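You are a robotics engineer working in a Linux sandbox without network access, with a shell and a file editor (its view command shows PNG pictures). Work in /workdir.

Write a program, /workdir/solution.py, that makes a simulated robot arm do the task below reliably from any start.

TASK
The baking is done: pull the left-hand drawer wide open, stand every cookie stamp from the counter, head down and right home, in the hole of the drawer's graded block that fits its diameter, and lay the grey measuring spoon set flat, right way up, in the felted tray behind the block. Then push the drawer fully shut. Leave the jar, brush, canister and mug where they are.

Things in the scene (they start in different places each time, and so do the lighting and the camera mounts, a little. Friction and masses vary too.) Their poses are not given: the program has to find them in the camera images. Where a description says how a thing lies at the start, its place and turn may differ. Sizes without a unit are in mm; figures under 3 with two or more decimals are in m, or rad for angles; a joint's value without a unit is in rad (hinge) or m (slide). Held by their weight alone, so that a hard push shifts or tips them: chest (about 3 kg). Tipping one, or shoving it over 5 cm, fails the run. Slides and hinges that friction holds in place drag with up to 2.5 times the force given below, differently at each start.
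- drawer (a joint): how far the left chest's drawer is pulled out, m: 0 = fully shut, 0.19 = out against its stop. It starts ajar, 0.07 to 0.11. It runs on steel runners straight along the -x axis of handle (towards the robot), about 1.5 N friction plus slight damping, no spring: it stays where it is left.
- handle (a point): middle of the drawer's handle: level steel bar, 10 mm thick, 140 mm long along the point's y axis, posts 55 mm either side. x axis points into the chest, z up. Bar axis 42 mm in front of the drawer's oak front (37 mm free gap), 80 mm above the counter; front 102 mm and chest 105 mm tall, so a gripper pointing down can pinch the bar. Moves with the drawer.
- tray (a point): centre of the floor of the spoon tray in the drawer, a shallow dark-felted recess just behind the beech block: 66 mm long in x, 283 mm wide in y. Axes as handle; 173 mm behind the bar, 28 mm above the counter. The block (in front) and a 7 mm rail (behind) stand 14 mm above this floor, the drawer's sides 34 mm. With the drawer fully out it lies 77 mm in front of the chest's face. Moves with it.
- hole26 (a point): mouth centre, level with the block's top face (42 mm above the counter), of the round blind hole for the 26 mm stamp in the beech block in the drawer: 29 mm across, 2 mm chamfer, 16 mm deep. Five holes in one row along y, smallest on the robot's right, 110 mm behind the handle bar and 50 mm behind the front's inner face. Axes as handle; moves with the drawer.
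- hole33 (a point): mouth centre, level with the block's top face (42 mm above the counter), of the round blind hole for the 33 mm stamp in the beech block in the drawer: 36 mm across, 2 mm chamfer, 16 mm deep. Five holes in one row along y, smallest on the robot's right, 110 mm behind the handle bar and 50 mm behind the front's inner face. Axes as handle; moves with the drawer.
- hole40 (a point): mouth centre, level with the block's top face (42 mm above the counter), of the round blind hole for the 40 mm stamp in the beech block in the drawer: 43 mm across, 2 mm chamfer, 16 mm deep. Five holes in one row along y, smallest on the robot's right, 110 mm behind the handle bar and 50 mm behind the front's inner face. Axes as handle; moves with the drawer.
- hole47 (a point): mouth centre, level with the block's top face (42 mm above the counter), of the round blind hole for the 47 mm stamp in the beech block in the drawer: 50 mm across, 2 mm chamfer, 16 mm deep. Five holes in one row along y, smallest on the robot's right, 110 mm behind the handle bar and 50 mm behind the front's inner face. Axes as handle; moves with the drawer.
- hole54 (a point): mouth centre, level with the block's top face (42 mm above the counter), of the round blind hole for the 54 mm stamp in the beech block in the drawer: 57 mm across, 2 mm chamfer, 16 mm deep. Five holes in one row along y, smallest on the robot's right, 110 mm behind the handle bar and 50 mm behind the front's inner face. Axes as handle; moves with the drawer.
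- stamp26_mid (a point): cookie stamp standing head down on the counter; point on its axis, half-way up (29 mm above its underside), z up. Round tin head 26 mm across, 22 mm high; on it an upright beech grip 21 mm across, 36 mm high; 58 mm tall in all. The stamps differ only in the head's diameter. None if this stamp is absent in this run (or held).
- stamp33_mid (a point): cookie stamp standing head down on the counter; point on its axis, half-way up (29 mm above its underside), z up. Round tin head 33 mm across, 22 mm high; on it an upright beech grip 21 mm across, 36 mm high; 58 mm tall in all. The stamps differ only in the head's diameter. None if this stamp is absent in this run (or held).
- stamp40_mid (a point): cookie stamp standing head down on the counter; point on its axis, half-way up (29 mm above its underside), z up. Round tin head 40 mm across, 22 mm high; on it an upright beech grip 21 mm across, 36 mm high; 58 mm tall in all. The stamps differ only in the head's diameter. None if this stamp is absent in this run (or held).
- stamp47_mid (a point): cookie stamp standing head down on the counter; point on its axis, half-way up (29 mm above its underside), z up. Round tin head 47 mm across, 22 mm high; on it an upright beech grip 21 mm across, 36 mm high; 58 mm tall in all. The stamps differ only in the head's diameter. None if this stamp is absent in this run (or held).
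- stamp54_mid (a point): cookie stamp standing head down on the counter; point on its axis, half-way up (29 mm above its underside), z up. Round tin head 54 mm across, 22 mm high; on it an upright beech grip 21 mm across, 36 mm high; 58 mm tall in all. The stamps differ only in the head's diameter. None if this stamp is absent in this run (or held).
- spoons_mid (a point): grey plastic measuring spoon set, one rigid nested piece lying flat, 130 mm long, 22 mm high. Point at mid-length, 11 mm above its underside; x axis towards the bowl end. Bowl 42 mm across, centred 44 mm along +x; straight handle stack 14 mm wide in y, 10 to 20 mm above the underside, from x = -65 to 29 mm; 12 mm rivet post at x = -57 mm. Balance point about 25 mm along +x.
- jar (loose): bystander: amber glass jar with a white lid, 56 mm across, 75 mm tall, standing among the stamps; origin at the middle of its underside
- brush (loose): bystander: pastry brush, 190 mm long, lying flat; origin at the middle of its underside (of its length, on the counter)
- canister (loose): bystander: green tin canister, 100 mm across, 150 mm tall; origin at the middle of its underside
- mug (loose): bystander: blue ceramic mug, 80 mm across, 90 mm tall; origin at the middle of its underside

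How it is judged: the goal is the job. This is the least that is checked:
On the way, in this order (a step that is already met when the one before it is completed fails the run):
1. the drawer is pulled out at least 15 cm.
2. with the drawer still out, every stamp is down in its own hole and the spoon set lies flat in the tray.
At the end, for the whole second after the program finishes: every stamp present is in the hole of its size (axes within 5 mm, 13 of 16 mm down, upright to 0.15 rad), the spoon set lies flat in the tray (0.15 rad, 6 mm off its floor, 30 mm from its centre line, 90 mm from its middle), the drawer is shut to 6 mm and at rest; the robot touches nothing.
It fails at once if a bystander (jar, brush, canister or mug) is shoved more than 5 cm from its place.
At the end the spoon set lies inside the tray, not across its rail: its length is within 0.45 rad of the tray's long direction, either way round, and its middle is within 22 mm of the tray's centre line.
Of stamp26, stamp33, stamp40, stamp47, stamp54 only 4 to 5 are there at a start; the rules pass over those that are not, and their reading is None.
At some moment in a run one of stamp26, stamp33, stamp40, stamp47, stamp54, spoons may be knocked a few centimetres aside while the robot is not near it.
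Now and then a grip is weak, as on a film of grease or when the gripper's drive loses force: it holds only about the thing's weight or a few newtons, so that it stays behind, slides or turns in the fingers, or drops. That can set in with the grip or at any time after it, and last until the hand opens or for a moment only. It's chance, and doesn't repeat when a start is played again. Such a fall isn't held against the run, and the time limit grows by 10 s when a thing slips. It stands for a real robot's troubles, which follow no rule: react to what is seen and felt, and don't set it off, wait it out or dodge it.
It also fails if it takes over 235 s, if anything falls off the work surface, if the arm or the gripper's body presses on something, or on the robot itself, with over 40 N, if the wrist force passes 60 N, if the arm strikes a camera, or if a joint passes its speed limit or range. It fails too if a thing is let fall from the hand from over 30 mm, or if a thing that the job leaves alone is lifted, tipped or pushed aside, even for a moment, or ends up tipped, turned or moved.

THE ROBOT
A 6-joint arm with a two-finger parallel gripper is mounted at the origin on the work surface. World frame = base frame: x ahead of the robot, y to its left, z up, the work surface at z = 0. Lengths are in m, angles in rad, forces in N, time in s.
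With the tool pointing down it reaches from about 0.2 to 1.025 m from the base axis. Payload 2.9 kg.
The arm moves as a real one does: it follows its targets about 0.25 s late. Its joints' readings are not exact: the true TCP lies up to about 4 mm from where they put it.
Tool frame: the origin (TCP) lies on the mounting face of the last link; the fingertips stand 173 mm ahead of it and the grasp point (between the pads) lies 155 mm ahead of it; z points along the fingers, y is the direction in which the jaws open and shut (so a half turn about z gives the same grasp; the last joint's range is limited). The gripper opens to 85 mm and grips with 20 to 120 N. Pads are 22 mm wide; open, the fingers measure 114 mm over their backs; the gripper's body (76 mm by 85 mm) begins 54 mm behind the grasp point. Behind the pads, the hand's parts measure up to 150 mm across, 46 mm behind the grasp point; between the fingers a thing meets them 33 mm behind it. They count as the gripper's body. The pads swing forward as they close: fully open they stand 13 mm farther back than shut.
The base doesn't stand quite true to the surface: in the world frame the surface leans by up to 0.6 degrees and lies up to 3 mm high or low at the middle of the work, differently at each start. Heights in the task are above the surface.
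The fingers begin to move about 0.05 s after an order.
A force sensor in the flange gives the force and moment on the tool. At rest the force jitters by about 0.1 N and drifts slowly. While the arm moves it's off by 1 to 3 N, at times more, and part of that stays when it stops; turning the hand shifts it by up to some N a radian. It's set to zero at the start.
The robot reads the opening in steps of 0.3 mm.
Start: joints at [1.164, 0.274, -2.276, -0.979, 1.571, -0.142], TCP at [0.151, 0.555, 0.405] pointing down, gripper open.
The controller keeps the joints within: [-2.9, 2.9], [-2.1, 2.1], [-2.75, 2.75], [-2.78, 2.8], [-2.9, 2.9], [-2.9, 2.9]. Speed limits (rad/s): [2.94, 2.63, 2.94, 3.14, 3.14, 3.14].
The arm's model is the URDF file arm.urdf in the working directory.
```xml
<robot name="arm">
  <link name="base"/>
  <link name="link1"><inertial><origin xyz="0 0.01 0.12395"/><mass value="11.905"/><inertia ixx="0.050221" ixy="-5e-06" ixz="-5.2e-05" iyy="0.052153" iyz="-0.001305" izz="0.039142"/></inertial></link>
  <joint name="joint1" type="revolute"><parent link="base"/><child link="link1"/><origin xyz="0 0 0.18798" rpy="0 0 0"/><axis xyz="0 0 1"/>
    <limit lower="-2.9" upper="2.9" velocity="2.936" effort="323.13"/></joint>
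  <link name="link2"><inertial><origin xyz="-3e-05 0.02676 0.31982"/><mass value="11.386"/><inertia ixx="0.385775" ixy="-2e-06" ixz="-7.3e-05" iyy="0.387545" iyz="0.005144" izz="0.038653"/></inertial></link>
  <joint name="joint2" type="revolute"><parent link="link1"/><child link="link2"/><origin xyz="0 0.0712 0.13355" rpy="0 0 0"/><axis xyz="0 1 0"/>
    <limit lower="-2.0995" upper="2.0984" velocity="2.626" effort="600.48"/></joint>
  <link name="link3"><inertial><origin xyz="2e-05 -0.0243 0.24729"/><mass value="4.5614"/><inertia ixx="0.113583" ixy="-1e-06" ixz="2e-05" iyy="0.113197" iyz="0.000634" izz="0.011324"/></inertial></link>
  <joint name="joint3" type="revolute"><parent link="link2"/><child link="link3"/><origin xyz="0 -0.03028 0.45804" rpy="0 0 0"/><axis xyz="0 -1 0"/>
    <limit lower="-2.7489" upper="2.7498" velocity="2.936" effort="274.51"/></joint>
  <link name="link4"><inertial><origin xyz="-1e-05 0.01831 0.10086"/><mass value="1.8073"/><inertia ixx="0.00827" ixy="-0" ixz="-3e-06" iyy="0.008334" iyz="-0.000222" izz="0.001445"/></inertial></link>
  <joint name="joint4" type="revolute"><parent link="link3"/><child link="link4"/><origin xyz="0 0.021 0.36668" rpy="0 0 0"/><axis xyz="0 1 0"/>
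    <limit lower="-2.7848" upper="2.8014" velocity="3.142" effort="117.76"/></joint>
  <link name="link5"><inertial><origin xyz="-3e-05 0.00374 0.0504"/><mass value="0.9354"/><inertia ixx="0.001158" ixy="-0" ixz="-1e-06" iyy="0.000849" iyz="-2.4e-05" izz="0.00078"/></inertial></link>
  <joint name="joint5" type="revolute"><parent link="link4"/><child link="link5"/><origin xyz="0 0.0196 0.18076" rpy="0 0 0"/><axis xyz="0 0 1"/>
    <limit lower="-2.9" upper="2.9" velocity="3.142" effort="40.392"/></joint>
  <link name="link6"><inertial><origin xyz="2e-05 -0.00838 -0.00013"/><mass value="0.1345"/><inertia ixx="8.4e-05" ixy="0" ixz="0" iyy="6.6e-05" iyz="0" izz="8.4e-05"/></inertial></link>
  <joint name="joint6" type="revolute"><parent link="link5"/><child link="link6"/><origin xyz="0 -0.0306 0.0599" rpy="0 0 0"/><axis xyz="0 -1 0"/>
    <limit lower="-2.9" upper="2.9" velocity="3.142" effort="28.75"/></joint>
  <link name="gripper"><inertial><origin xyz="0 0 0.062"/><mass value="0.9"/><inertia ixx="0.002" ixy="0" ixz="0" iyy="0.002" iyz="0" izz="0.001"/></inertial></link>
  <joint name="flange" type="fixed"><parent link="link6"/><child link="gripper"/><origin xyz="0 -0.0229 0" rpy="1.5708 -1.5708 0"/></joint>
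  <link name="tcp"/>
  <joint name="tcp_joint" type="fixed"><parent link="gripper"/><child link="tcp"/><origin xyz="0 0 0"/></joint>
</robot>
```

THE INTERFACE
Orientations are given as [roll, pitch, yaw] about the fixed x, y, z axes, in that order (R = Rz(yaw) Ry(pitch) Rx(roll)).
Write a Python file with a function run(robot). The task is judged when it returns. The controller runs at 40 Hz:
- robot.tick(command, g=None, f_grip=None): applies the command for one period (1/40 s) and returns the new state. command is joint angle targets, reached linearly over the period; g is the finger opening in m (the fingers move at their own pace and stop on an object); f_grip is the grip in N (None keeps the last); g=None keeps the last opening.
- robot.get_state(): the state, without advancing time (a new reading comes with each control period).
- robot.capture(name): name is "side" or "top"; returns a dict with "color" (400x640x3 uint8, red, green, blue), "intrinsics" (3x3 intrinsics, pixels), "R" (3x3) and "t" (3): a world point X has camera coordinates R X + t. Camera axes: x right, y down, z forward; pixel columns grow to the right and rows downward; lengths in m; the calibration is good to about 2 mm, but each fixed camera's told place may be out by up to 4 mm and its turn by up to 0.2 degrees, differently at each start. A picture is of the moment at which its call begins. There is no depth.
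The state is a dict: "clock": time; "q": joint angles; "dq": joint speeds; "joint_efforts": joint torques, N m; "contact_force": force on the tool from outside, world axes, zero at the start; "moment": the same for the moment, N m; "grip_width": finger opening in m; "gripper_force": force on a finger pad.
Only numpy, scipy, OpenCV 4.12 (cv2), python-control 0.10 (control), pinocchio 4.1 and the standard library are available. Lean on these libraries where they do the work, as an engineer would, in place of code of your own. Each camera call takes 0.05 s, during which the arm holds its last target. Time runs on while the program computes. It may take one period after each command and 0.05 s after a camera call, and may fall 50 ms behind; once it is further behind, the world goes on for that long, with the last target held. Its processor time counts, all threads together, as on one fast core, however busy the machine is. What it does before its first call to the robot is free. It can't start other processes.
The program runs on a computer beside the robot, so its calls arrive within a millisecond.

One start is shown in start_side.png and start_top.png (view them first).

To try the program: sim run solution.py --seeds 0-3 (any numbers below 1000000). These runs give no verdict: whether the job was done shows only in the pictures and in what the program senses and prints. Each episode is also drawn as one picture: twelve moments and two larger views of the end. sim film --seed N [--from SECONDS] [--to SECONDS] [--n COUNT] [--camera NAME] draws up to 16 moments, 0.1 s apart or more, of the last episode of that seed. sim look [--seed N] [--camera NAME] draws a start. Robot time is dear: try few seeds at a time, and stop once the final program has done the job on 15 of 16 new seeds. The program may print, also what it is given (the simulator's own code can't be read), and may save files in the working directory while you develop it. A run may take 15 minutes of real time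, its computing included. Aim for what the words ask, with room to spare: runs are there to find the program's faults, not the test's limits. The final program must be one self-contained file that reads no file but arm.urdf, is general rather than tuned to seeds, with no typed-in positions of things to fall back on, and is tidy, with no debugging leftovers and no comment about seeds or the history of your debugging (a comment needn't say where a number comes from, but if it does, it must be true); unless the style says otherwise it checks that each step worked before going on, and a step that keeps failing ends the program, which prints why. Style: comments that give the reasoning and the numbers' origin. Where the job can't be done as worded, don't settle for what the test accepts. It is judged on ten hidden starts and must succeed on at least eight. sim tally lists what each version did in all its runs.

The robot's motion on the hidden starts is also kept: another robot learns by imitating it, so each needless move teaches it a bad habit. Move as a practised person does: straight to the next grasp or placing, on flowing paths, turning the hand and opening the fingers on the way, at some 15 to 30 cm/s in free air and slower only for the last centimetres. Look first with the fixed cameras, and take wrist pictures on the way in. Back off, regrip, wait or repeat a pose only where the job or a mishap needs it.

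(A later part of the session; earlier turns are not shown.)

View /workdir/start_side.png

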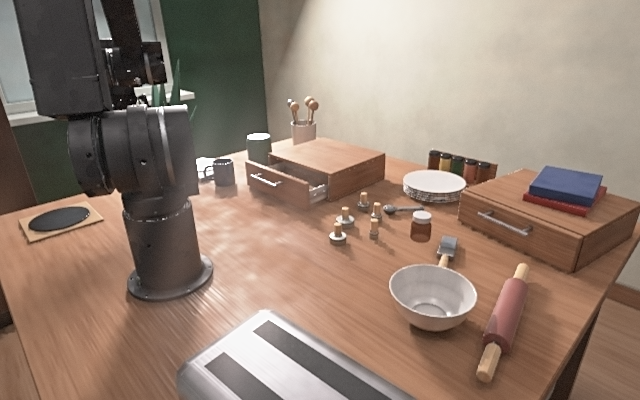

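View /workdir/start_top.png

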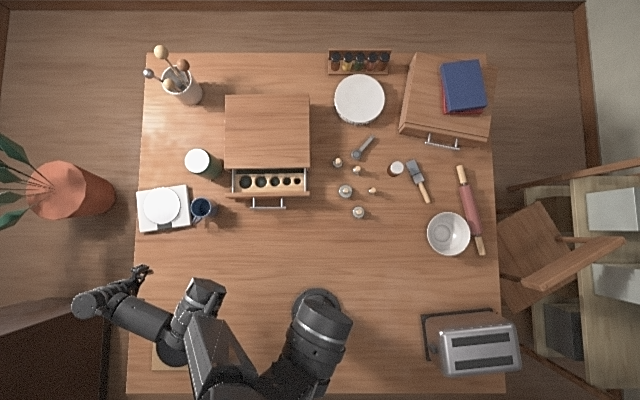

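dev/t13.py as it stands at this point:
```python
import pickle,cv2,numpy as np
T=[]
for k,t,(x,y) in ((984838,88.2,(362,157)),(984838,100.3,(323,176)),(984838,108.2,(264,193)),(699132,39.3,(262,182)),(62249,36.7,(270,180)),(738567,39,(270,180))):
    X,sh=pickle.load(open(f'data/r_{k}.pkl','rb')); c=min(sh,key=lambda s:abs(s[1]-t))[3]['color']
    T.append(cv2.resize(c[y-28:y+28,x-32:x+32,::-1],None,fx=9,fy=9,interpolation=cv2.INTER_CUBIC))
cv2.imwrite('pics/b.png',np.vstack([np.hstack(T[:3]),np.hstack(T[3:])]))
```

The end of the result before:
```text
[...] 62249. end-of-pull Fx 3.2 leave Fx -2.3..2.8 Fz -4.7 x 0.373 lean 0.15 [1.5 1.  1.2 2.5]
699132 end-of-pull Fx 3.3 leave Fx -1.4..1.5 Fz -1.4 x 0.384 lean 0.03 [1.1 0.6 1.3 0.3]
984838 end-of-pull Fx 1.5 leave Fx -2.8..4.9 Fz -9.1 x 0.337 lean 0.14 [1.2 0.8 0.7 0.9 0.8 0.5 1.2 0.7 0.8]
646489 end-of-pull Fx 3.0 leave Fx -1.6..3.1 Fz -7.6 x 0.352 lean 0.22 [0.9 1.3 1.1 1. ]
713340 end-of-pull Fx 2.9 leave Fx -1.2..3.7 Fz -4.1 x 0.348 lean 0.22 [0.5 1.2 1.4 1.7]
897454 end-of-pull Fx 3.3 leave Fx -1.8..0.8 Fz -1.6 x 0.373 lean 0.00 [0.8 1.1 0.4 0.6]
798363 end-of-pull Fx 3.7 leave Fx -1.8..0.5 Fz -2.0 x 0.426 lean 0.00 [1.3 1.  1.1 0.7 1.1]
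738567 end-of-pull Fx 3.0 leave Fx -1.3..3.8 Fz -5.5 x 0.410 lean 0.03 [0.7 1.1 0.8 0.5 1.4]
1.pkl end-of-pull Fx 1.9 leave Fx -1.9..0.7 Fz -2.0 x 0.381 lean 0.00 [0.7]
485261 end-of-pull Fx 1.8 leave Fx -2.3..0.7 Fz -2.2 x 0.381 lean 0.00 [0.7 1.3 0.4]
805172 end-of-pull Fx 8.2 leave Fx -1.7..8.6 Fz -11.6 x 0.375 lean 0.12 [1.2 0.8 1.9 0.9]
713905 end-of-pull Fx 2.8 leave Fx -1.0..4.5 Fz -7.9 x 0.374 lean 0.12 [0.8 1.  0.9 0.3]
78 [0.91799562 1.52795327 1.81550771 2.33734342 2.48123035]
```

```bash
cd /workdir; sed -n '/^def hand_balls/,/^def sideways/p' dev/c_arm.py; cat > dev/t31.py <<'E'
import numpy as np,pickle
ns={}; exec(open('solution.py').read(),ns); globals().update(ns)
d=Frame(0.5+0j,0.0)
ob=[box(d,FRONT_OUTER_X,FRONT_INNER_X,-FRONT_HALF,FRONT_HALF,FRONT_TOP)]
for lean in (0,0.06,0.12,0.145,0.17,0.22):
    p=make_pose(d.world(BAR_X)+0.007*lean,BAR_Z+TIP_DEPTH-0.011,0,lean+0j)
    print(lean,[round(1e3*float(clearance(np.array([p]),hand_balls(o),ob)[0]),1) for o in (0.0115,0.018,0.022,0.026,0.028,0.032)])
for k in ('805172','1655','984838','646489','713905'):
    X,_=pickle.load(open(f'data/r_{k}.pkl','rb')); op=X[:,18]
    i=np.where((abs(op[1:]-0.018)<1e-5)&(abs(op[:-1]-0.0115)<1e-5))[0][0]
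    print(k,'lean',X[i,5].round(2))
    for r in X[i+10:i+26:1]:
        print(f"  t {r[0]-X[i,0]:.3f} cmd dx {1e3*(r[1]-X[i,1]):5.1f} dz {1e3*(r[3]-X[i,3]):5.1f} | real dx {1e3*(r[7]-X[i,1]):5.1f} dz {1e3*(r[9]-X[i,3]):5.1f} Fx {r[10]:5.1f} Fz {r[12]:5.1f} w {r[16]*1e3:.1f} q3cmd {r[21]:.3f} q3 {r[27]:.3f}")
E
python3 dev/t31.py
```

```text
def hand_balls(opening):
    """The hand as balls (x, y, z, radius) in the tool frame, about the grasp point.

    A finger is 14.5 mm thick at the pad and flares to 32.5 mm at the knuckle, 51 mm
    from its tip (114 and 150 mm across at 85 mm open); the body starts 72 mm up
    and the wrist is about as thick.
    """
    half, balls = opening / 2, [(0, 0, up, 0.043) for up in (0.102, 0.15, 0.2, 0.26)]
    for side in (-1, 1):
        for x in (-0.004, 0.004):
            balls += [(x, side * (half + 0.0085), 0.007, 0.008),
                      (x, side * (half + 0.012), 0.021, 0.009),
                      (x, side * (half + 0.015), 0.036, 0.012),
                      (1.5 * x, side * (half + 0.019), 0.053, 0.014)]
        balls += [(0, side * (0.3 * half + 0.043), up, 0.02) for up in (0.075, 0.1)]
    return np.array(balls) * [1, 1, -1, 1] + [0, 0, TIP_DEPTH, 0]


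def box(frame, x0, x1, y0, y1, top):
    """An obstacle is (centre, heading, half length, half width, corner radius, top)."""
    centre = frame.world(complex(x0 + x1, y0 + y1) / 2)
    return centre, frame.yaw, (x1 - x0) / 2, (y1 - y0) / 2, 0, top


def pillar(at, radius, top):
    return at, 0, 0, 0, radius, top


def clearance(poses, balls, obstacles):
    """For each pose, the least gap between the balls it carries and the obstacles."""
    poses, table = np.atleast_2d(poses), np.array(obstacles)
    yaw, half_x, half_y, radius, top = table[:, 1:].real.T
    centres = balls[:, :3] @ orientation(poses).transpose(0, 2, 1) + poses[:, None, :3]
    p = (place_of(centres)[..., None] - table[:, 0]) * turn(-yaw)
    beside = np.hypot(np.maximum(abs(p.real) - half_x, 0), np.maximum(abs(p.imag) - half_y, 0))
    gap = np.hypot(np.maximum(beside - radius, 0), np.maximum(centres[..., 2:] - top, 0))
    return (gap.min(2) - balls[:, 3]).min(1)


def line(start, goal):
    return np.linspace(start, goal, 40)


def arch(start, goal, height, rounding, straight):
    """Up, across and down in one curve.

    `rounding` is the share of the way across that each of the two bends takes, and
    `straight` the lengths at both ends that stay vertical.
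    """
    low = [min(z + s, height) for z, s in zip((start[2], goal[2]), straight)]
    t, ramp = np.linspace(0, 1, 16), np.linspace(0, 1, 4)[:-1]
    across = np.concatenate([0 * ramp, rounding[0] * t ** 2,
                             np.linspace(rounding[0], 1 - rounding[1], 14)[1:-1],
                             1 - rounding[1] * (1 - t) ** 2, 1 + 0 * ramp])
    poses = start + across[:, None] * (goal - start)
    poses[:, 2] = np.concatenate([start[2] + (low[0] - start[2]) * ramp,
                                  height - (height - low[0]) * (1 - t) ** 2, np.full(12, height),
                                  height - (height - low[1]) * t ** 2,
                                  (goal[2] + (low[1] - goal[2]) * ramp)[::-1]])
    bow = np.sin(np.pi * across)  # bow outwards where the chord passes too near the base
    outward = place_of(poses) / abs(place_of(poses))
    outward *= bow * max(0, np.max(-reach_margin(poses) / np.maximum(bow, 0.1)))
    poses[:, 0] += outward.real
    poses[:, 1] += outward.imag
    return poses


def plan_arch(start, goal, balls, obstacles, straight):
    """The lowest and roundest arch that keeps 12 mm from everything.

    Near its ends it may come as close as going straight up from there would.
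    """
    span = abs(place_of(goal - start)) + 1e-6
    floor = max(0.11, start[2], min(start[2] + straight[0], 0.14), goal[2] + straight[1])
    for height in np.arange(floor, max(floor, 0.25) + 0.01, 0.015):
        bends = [None, None]
        for bend in (0.25, 0.15, 0.09, 0.05, 0.025, 0.012):
            share = min(0.5, bend / span)
            poses = arch(start, goal, height, (share, share), straight)
            upright = np.repeat([start, goal], len(poses) // 2, 0)
            upright[:, 2] = poses[:, 2]
            wanted = np.minimum(0.012, clearance(upright, balls, obstacles) - 0.001)
            clear = (clearance(poses, balls, obstacles) >= wanted).reshape(2, -1)
            bends = [b or (share if ok else None) for b, ok in zip(bends, clear.all(1))]
            if all(bends):
                return arch(start, goal, height, bends, straight)
            if bend < 0.1 and not (clear[0, -6:].all() and clear[1, :6].all()):
                break  # too low on the way across
    return arch(start, goal, height, (share, share), straight)


DT = 0.025
CRUISE, ACCELERATION, GRIP = 0.28, 0.8, 40


def timed(path, speed, creep, acceleration):
    """Sample a path at each control period; `creep` = (length, speed) of a slow end.

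    Returns the poses and the length of path left at each.
    """
    metric = np.array([1, 1, 1, 0.17, 0.25, 0.25])  # m per rad: turns stay under 1.7 rad/s
    along = np.concatenate([[0], np.cumsum(np.linalg.norm(np.diff(path, axis=0) * metric, axis=1))])
    s = np.linspace(0, along[-1] + 1e-6, max(6, int(along[-1] / 0.002)))
    path = np.column_stack([np.interp(s, along, column) for column in path.T])
    bend = np.linalg.norm(np.gradient(np.gradient(path * metric, s, axis=0), s, axis=0), axis=1)
    v = np.minimum(speed, np.sqrt(1.1 / (np.convolve(bend, np.ones(5) / 5, "same") + 1e-6)))
    left = s[-1] - s
    if creep:
        v = np.minimum(v, np.sqrt(creep[1] ** 2 + 0.7 * np.maximum(left - creep[0], 0)))
    v[0] = v[-1] = 0.015
    gain = 2 * acceleration * s
    v2 = np.minimum.accumulate(v * v - gain) + gain
    v = np.sqrt(np.minimum.accumulate((v2 + gain)[::-1])[::-1] - gain)
    clock = np.concatenate([[0], np.cumsum(2 * np.diff(s) / (v[1:] + v[:-1]))])
    s_at = np.interp(np.arange(-DT, clock[-1] + 3 * DT, DT), clock, s)
    table = np.column_stack([np.interp(s_at, s, column) for column in (*path.T, left)])
    table = uniform_filter1d(table, 4, axis=0, mode="nearest")  # eases the jerk
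    return table[:, :6], table[:, 6]


# ------------------------------------------------------------------------------- arm

def sideways(wrench, lever=0.2):
0 [9.5, 6.2, 4.3, 2.3, 1.3, -0.6]
0.06 [7.9, 4.6, 2.6, 0.6, -0.4, -2.4]
0.12 [6.4, 3.2, 1.2, -0.8, -1.8, -3.8]
0.145 [5.7, 2.6, 0.7, -1.3, -2.3, -4.3]
0.17 [4.6, 2.1, 0.1, -1.8, -2.8, -4.8]
0.22 [2.3, 0.2, -0.9, -2.8, -3.8, -5.7]
805172 lean 0.12
  t 0.300 cmd dx   0.3 dz   2.9 | real dx  -0.3 dz   0.1 Fx   0.9 Fz  -1.3 w 18.0 q3cmd -2.697 q3 -2.710
  t 0.325 cmd dx   0.6 dz   4.7 | real dx  -0.2 dz   0.3 Fx   1.1 Fz  -0.4 w 18.0 q3cmd -2.701 q3 -2.710
  t 0.350 cmd dx   0.8 dz   7.0 | real dx  -0.5 dz   0.4 Fx   1.0 Fz  -0.7 w 18.0 q3cmd -2.701 q3 -2.710
  t 0.375 cmd dx   1.2 dz   9.9 | real dx  -1.2 dz   0.5 Fx  -0.2 Fz  -1.2 w 18.0 q3cmd -2.699 q3 -2.710
  t 0.400 cmd dx   1.6 dz  13.2 | real dx  -1.8 dz   0.8 Fx   0.2 Fz  -1.8 w 18.0 q3cmd -2.696 q3 -2.710
  t 0.425 cmd dx   2.0 dz  17.1 | real dx  -2.3 dz   1.7 Fx   0.7 Fz  -1.8 w 18.0 q3cmd -2.691 q3 -2.709
  t 0.450 cmd dx   2.6 dz  21.4 | real dx  -2.6 dz   3.2 Fx   8.6 Fz -11.6 w 18.0 q3cmd -2.686 q3 -2.708
  t 0.475 cmd dx   3.0 dz  26.2 | real dx  -2.8 dz   5.2 Fx   4.2 Fz  -7.2 w 18.0 q3cmd -2.683 q3 -2.708
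  t 0.500 cmd dx   3.4 dz  31.3 | real dx  -2.9 dz   7.9 Fx   4.2 Fz  -7.0 w 18.0 q3cmd -2.679 q3 -2.706
  t 0.525 cmd dx   3.9 dz  36.3 | real dx  -2.9 dz  11.2 Fx   7.3 Fz  -9.9 w 18.0 q3cmd -2.676 q3 -2.705
  t 0.550 cmd dx   4.4 dz  40.9 | real dx  -2.9 dz  15.0 Fx   1.5 Fz  -1.1 w 18.0 q3cmd -2.675 q3 -2.703
  t 0.575 cmd dx   5.2 dz  45.0 | real dx  -2.8 dz  19.5 Fx   1.7 Fz  -2.2 w 18.0 q3cmd -2.672 q3 -2.702
  t 0.600 cmd dx   6.2 dz  48.5 | real dx  -2.4 dz  24.6 Fx   1.4 Fz  -0.6 w 20.5 q3cmd -2.671 q3 -2.700
  t 0.625 cmd dx   7.5 dz  51.3 | real dx  -1.8 dz  30.1 Fx   1.4 Fz  -1.4 w 23.9 q3cmd -2.670 q3 -2.697
  t 0.650 cmd dx   9.0 dz  53.7 | real dx  -0.7 dz  35.9 Fx   0.5 Fz  -2.2 w 27.7 q3cmd -2.669 q3 -2.695
  t 0.675 cmd dx  10.7 dz  55.5 | real dx   0.7 dz  41.6 Fx   0.9 Fz  -1.0 w 31.2 q3cmd -2.668 q3 -2.693
1655 lean 0.12
  t 0.300 cmd dx   0.0 dz   2.9 | real dx  -0.7 dz  -0.1 Fx   1.8 Fz  -0.3 w 18.0 q3cmd -2.722 q3 -2.733
  t 0.325 cmd dx   0.0 dz   4.7 | real dx  -0.5 dz   0.2 Fx   2.4 Fz   0.5 w 18.0 q3cmd -2.713 q3 -2.733
  t 0.350 cmd dx   0.0 dz   7.1 | real dx  -0.7 dz   0.4 Fx   2.1 Fz   0.1 w 18.0 q3cmd -2.719 q3 -2.733
  t 0.375 cmd dx   0.0 dz  10.0 | real dx  -1.3 dz   0.6 Fx   1.6 Fz  -0.5 w 18.0 q3cmd -2.725 q3 -2.733
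  t 0.400 cmd dx   0.0 dz  13.3 | real dx  -2.1 dz   1.0 Fx   1.3 Fz  -1.5 w 18.0 q3cmd -2.726 q3 -2.733
  t 0.425 cmd dx   0.0 dz  17.2 | real dx  -2.8 dz   1.8 Fx   1.5 Fz  -1.5 w 18.0 q3cmd -2.724 q3 -2.733
  t 0.450 cmd dx   0.0 dz  21.5 | real dx  -3.3 dz   3.3 Fx   9.4 Fz -10.2 w 18.0 q3cmd -2.722 q3 -2.733
  t 0.475 cmd dx   0.0 dz  26.1 | real dx  -3.9 dz   5.4 Fx   2.5 Fz  -2.5 w 18.0 q3cmd -2.718 q3 -2.733
  t 0.500 cmd dx   0.1 dz  30.7 | real dx  -4.3 dz   8.1 Fx   7.2 Fz  -8.7 w 18.0 q3cmd -2.715 q3 -2.733
  t 0.525 cmd dx   0.3 dz  35.1 | real dx  -4.8 dz  11.4 Fx   1.8 Fz  -1.6 w 18.0 q3cmd -2.714 q3 -2.733
  t 0.550 cmd dx   0.7 dz  39.0 | real dx  -5.1 dz  15.3 Fx   1.8 Fz  -2.0 w 18.0 q3cmd -2.713 q3 -2.732
  t 0.575 cmd dx   1.2 dz  42.5 | real dx  -5.3 dz  19.7 Fx   0.9 Fz  -1.4 w 18.0 q3cmd -2.713 q3 -2.731
  t 0.600 cmd dx   1.8 dz  45.6 | real dx  -5.1 dz  24.7 Fx   0.5 Fz  -0.8 w 20.5 q3cmd -2.714 q3 -2.730
  t 0.625 cmd dx   2.7 dz  48.4 | real dx  -4.6 dz  29.9 Fx   1.5 Fz   0.5 w 23.9 q3cmd -2.715 q3 -2.729
  t 0.650 cmd dx   3.7 dz  50.9 | real dx  -3.7 dz  35.3 Fx   1.7 Fz   0.7 w 27.7 q3cmd -2.717 q3 -2.728
  t 0.675 cmd dx   4.8 dz  53.0 | real dx  -2.5 dz  40.4 Fx  -0.1 Fz  -0.2 w 31.2 q3cmd -2.732 q3 -2.727
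984838 lean 0.14
  t 0.300 cmd dx   0.4 dz   2.9 | real dx  -0.9 dz   0.1 Fx  -1.0 Fz   0.1 w 18.0 q3cmd -2.710 q3 -2.724
  t 0.325 cmd dx   0.7 dz   4.7 | real dx  -1.1 dz   0.0 Fx  -1.0 Fz   0.1 w 18.0 q3cmd -2.713 q3 -2.724
  t 0.350 cmd dx   1.0 dz   7.0 | real dx  -1.5 dz  -0.1 Fx  -0.8 Fz   0.1 w 18.0 q3cmd -2.713 q3 -2.724
  t 0.375 cmd dx   1.4 dz   9.9 | real dx  -1.9 dz  -0.0 Fx  -1.0 Fz  -0.1 w 18.0 q3cmd -2.710 q3 -2.724
  t 0.400 cmd dx   1.9 dz  13.2 | real dx  -2.3 dz   0.4 Fx  -0.7 Fz  -0.8 w 18.0 q3cmd -2.707 q3 -2.723
  t 0.425 cmd dx   2.5 dz  17.0 | real dx  -2.7 dz   1.3 Fx  -0.6 Fz  -1.3 w 18.0 q3cmd -2.702 q3 -2.722
  t 0.450 cmd dx   3.1 dz  21.4 | real dx  -3.0 dz   2.7 Fx  -0.8 Fz  -1.1 w 18.0 q3cmd -2.696 q3 -2.721
  t 0.475 cmd dx   3.6 dz  26.2 | real dx  -3.2 dz   4.6 Fx   4.9 Fz  -9.1 w 18.0 q3cmd -2.692 q3 -2.720
  t 0.500 cmd dx   4.0 dz  31.2 | real dx  -3.5 dz   7.2 Fx  -0.1 Fz  -3.1 w 18.0 q3cmd -2.689 q3 -2.719
  t 0.525 cmd dx   4.4 dz  36.3 | real dx  -3.6 dz  10.3 Fx   3.0 Fz  -5.7 w 18.0 q3cmd -2.688 q3 -2.717
  t 0.550 cmd dx   4.8 dz  41.0 | real dx  -3.7 dz  14.1 Fx  -0.3 Fz  -2.8 w 18.0 q3cmd -2.688 q3 -2.715
  t 0.575 cmd dx   5.4 dz  45.2 | real dx  -3.5 dz  18.5 Fx  -1.2 Fz  -2.5 w 18.0 q3cmd -2.688 q3 -2.713
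  t 0.600 cmd dx   6.1 dz  48.7 | real dx  -3.1 dz  23.6 Fx  -0.2 Fz  -1.1 w 20.5 q3cmd -2.689 q3 -2.711
  t 0.625 cmd dx   7.0 dz  51.6 | real dx  -2.4 dz  29.1 Fx  -1.2 Fz  -0.3 w 23.9 q3cmd -2.692 q3 -2.709
  t 0.650 cmd dx   8.1 dz  53.9 | real dx  -1.3 dz  34.9 Fx  -1.3 Fz   0.7 w 27.7 q3cmd -2.694 q3 -2.706
  t 0.675 cmd dx   9.4 dz  55.7 | real dx   0.0 dz  40.7 Fx  -0.6 Fz  -0.1 w 31.2 q3cmd -2.723 q3 -2.704
646489 lean 0.22
  t 0.300 cmd dx   0.6 dz   2.9 | real dx  -1.4 dz   0.3 Fx   0.8 Fz  -0.8 w 18.0 q3cmd -2.723 q3 -2.741
  t 0.325 cmd dx   1.0 dz   4.6 | real dx  -1.6 dz   0.2 Fx   1.0 Fz  -0.2 w 18.0 q3cmd -2.723 q3 -2.741
  t 0.350 cmd dx   1.5 dz   6.9 | real dx  -1.9 dz   0.1 Fx   1.3 Fz  -1.0 w 18.0 q3cmd -2.720 q3 -2.740
  t 0.375 cmd dx   2.1 dz   9.7 | real dx  -2.2 dz   0.0 Fx   1.0 Fz  -1.5 w 18.0 q3cmd -2.714 q3 -2.739
  t 0.400 cmd dx   2.9 dz  13.0 | real dx  -2.5 dz   0.4 Fx   0.8 Fz  -1.8 w 18.0 q3cmd -2.708 q3 -2.738
  t 0.425 cmd dx   3.7 dz  16.8 | real dx  -2.7 dz   1.1 Fx   0.5 Fz  -2.6 w 18.0 q3cmd -2.700 q3 -2.736
  t 0.450 cmd dx   4.6 dz  21.1 | real dx  -2.9 dz   2.4 Fx   1.4 Fz  -2.3 w 18.0 q3cmd -2.691 q3 -2.734
  t 0.475 cmd dx   5.4 dz  25.7 | real dx  -3.1 dz   4.3 Fx   0.7 Fz  -2.3 w 18.0 q3cmd -2.686 q3 -2.732
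  t 0.500 cmd dx   6.0 dz  30.7 | real dx  -3.1 dz   6.8 Fx   3.1 Fz  -7.6 w 18.0 q3cmd -2.682 q3 -2.729
  t 0.525 cmd dx   6.4 dz  35.6 | real dx  -3.0 dz   9.9 Fx   1.8 Fz  -6.1 w 18.0 q3cmd -2.681 q3 -2.726
  t 0.550 cmd dx   6.7 dz  40.3 | real dx  -2.7 dz  13.7 Fx   0.5 Fz  -3.2 w 18.0 q3cmd -2.682 q3 -2.722
  t 0.575 cmd dx   7.1 dz  44.5 | real dx  -2.2 dz  18.1 Fx  -0.5 Fz  -2.1 w 18.0 q3cmd -2.681 q3 -2.718
  t 0.600 cmd dx   7.6 dz  48.1 | real dx  -1.4 dz  23.1 Fx  -1.6 Fz  -2.8 w 20.5 q3cmd -2.682 q3 -2.714
  t 0.625 cmd dx   8.2 dz  51.1 | real dx  -0.3 dz  28.6 Fx   0.9 Fz  -2.5 w 23.9 q3cmd -2.684 q3 -2.710
  t 0.650 cmd dx   9.0 dz  53.5 | real dx   1.0 dz  34.3 Fx  -0.4 Fz  -1.1 w 27.7 q3cmd -2.687 q3 -2.706
  t 0.675 cmd dx  10.0 dz  55.4 | real dx   2.5 dz  40.0 Fx   0.2 Fz  -0.9 w 31.2 q3cmd -2.690 q3 -2.703
713905 lean 0.12
  t 0.300 cmd dx   0.3 dz   2.9 | real dx  -0.7 dz   0.4 Fx   0.6 Fz  -0.4 w 18.0 q3cmd -2.710 q3 -2.724
  t 0.325 cmd dx   0.6 dz   4.7 | real dx  -0.6 dz   0.5 Fx   1.0 Fz   0.0 w 18.0 q3cmd -2.714 q3 -2.724
  t 0.350 cmd dx   0.8 dz   7.0 | real dx  -1.0 dz   0.5 Fx   0.1 Fz   0.1 w 18.0 q3cmd -2.714 q3 -2.724
  t 0.375 cmd dx   1.2 dz   9.9 | real dx  -1.5 dz   0.4 Fx   0.1 Fz  -0.3 w 18.0 q3cmd -2.712 q3 -2.723
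  t 0.400 cmd dx   1.6 dz  13.2 | real dx  -2.1 dz   0.6 Fx   0.4 Fz  -0.6 w 18.0 q3cmd -2.709 q3 -2.723
  t 0.425 cmd dx   2.0 dz  17.1 | real dx  -2.5 dz   1.4 Fx   0.7 Fz  -1.1 w 18.0 q3cmd -2.704 q3 -2.722
  t 0.450 cmd dx   2.6 dz  21.4 | real dx  -2.8 dz   2.8 Fx   0.5 Fz  -1.2 w 18.0 q3cmd -2.699 q3 -2.721
  t 0.475 cmd dx   3.0 dz  26.2 | real dx  -3.0 dz   4.9 Fx   4.5 Fz  -7.9 w 18.0 q3cmd -2.695 q3 -2.720
  t 0.500 cmd dx   3.4 dz  31.3 | real dx  -3.2 dz   7.5 Fx   0.8 Fz  -3.1 w 18.0 q3cmd -2.692 q3 -2.719
  t 0.525 cmd dx   3.9 dz  36.2 | real dx  -3.2 dz  10.7 Fx   2.9 Fz  -3.1 w 18.0 q3cmd -2.688 q3 -2.718
  t 0.550 cmd dx   4.5 dz  40.9 | real dx  -3.3 dz  14.6 Fx   0.2 Fz  -1.2 w 18.0 q3cmd -2.686 q3 -2.716
  t 0.575 cmd dx   5.4 dz  45.0 | real dx  -3.1 dz  19.1 Fx   1.3 Fz   0.2 w 18.0 q3cmd -2.683 q3 -2.714
  t 0.600 cmd dx   6.5 dz  48.4 | real dx  -2.7 dz  24.2 Fx   0.7 Fz   0.0 w 20.5 q3cmd -2.680 q3 -2.712
  t 0.625 cmd dx   7.9 dz  51.3 | real dx  -1.9 dz  29.7 Fx   0.5 Fz  -0.2 w 23.9 q3cmd -2.678 q3 -2.710
  t 0.650 cmd dx   9.5 dz  53.6 | real dx  -0.6 dz  35.5 Fx   0.7 Fz  -0.6 w 27.7 q3cmd -2.676 q3 -2.707
  t 0.675 cmd dx  11.5 dz  55.4 | real dx   1.0 dz  41.3 Fx   1.8 Fz  -0.1 w 31.2 q3cmd -2.674 q3 -2.705
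```

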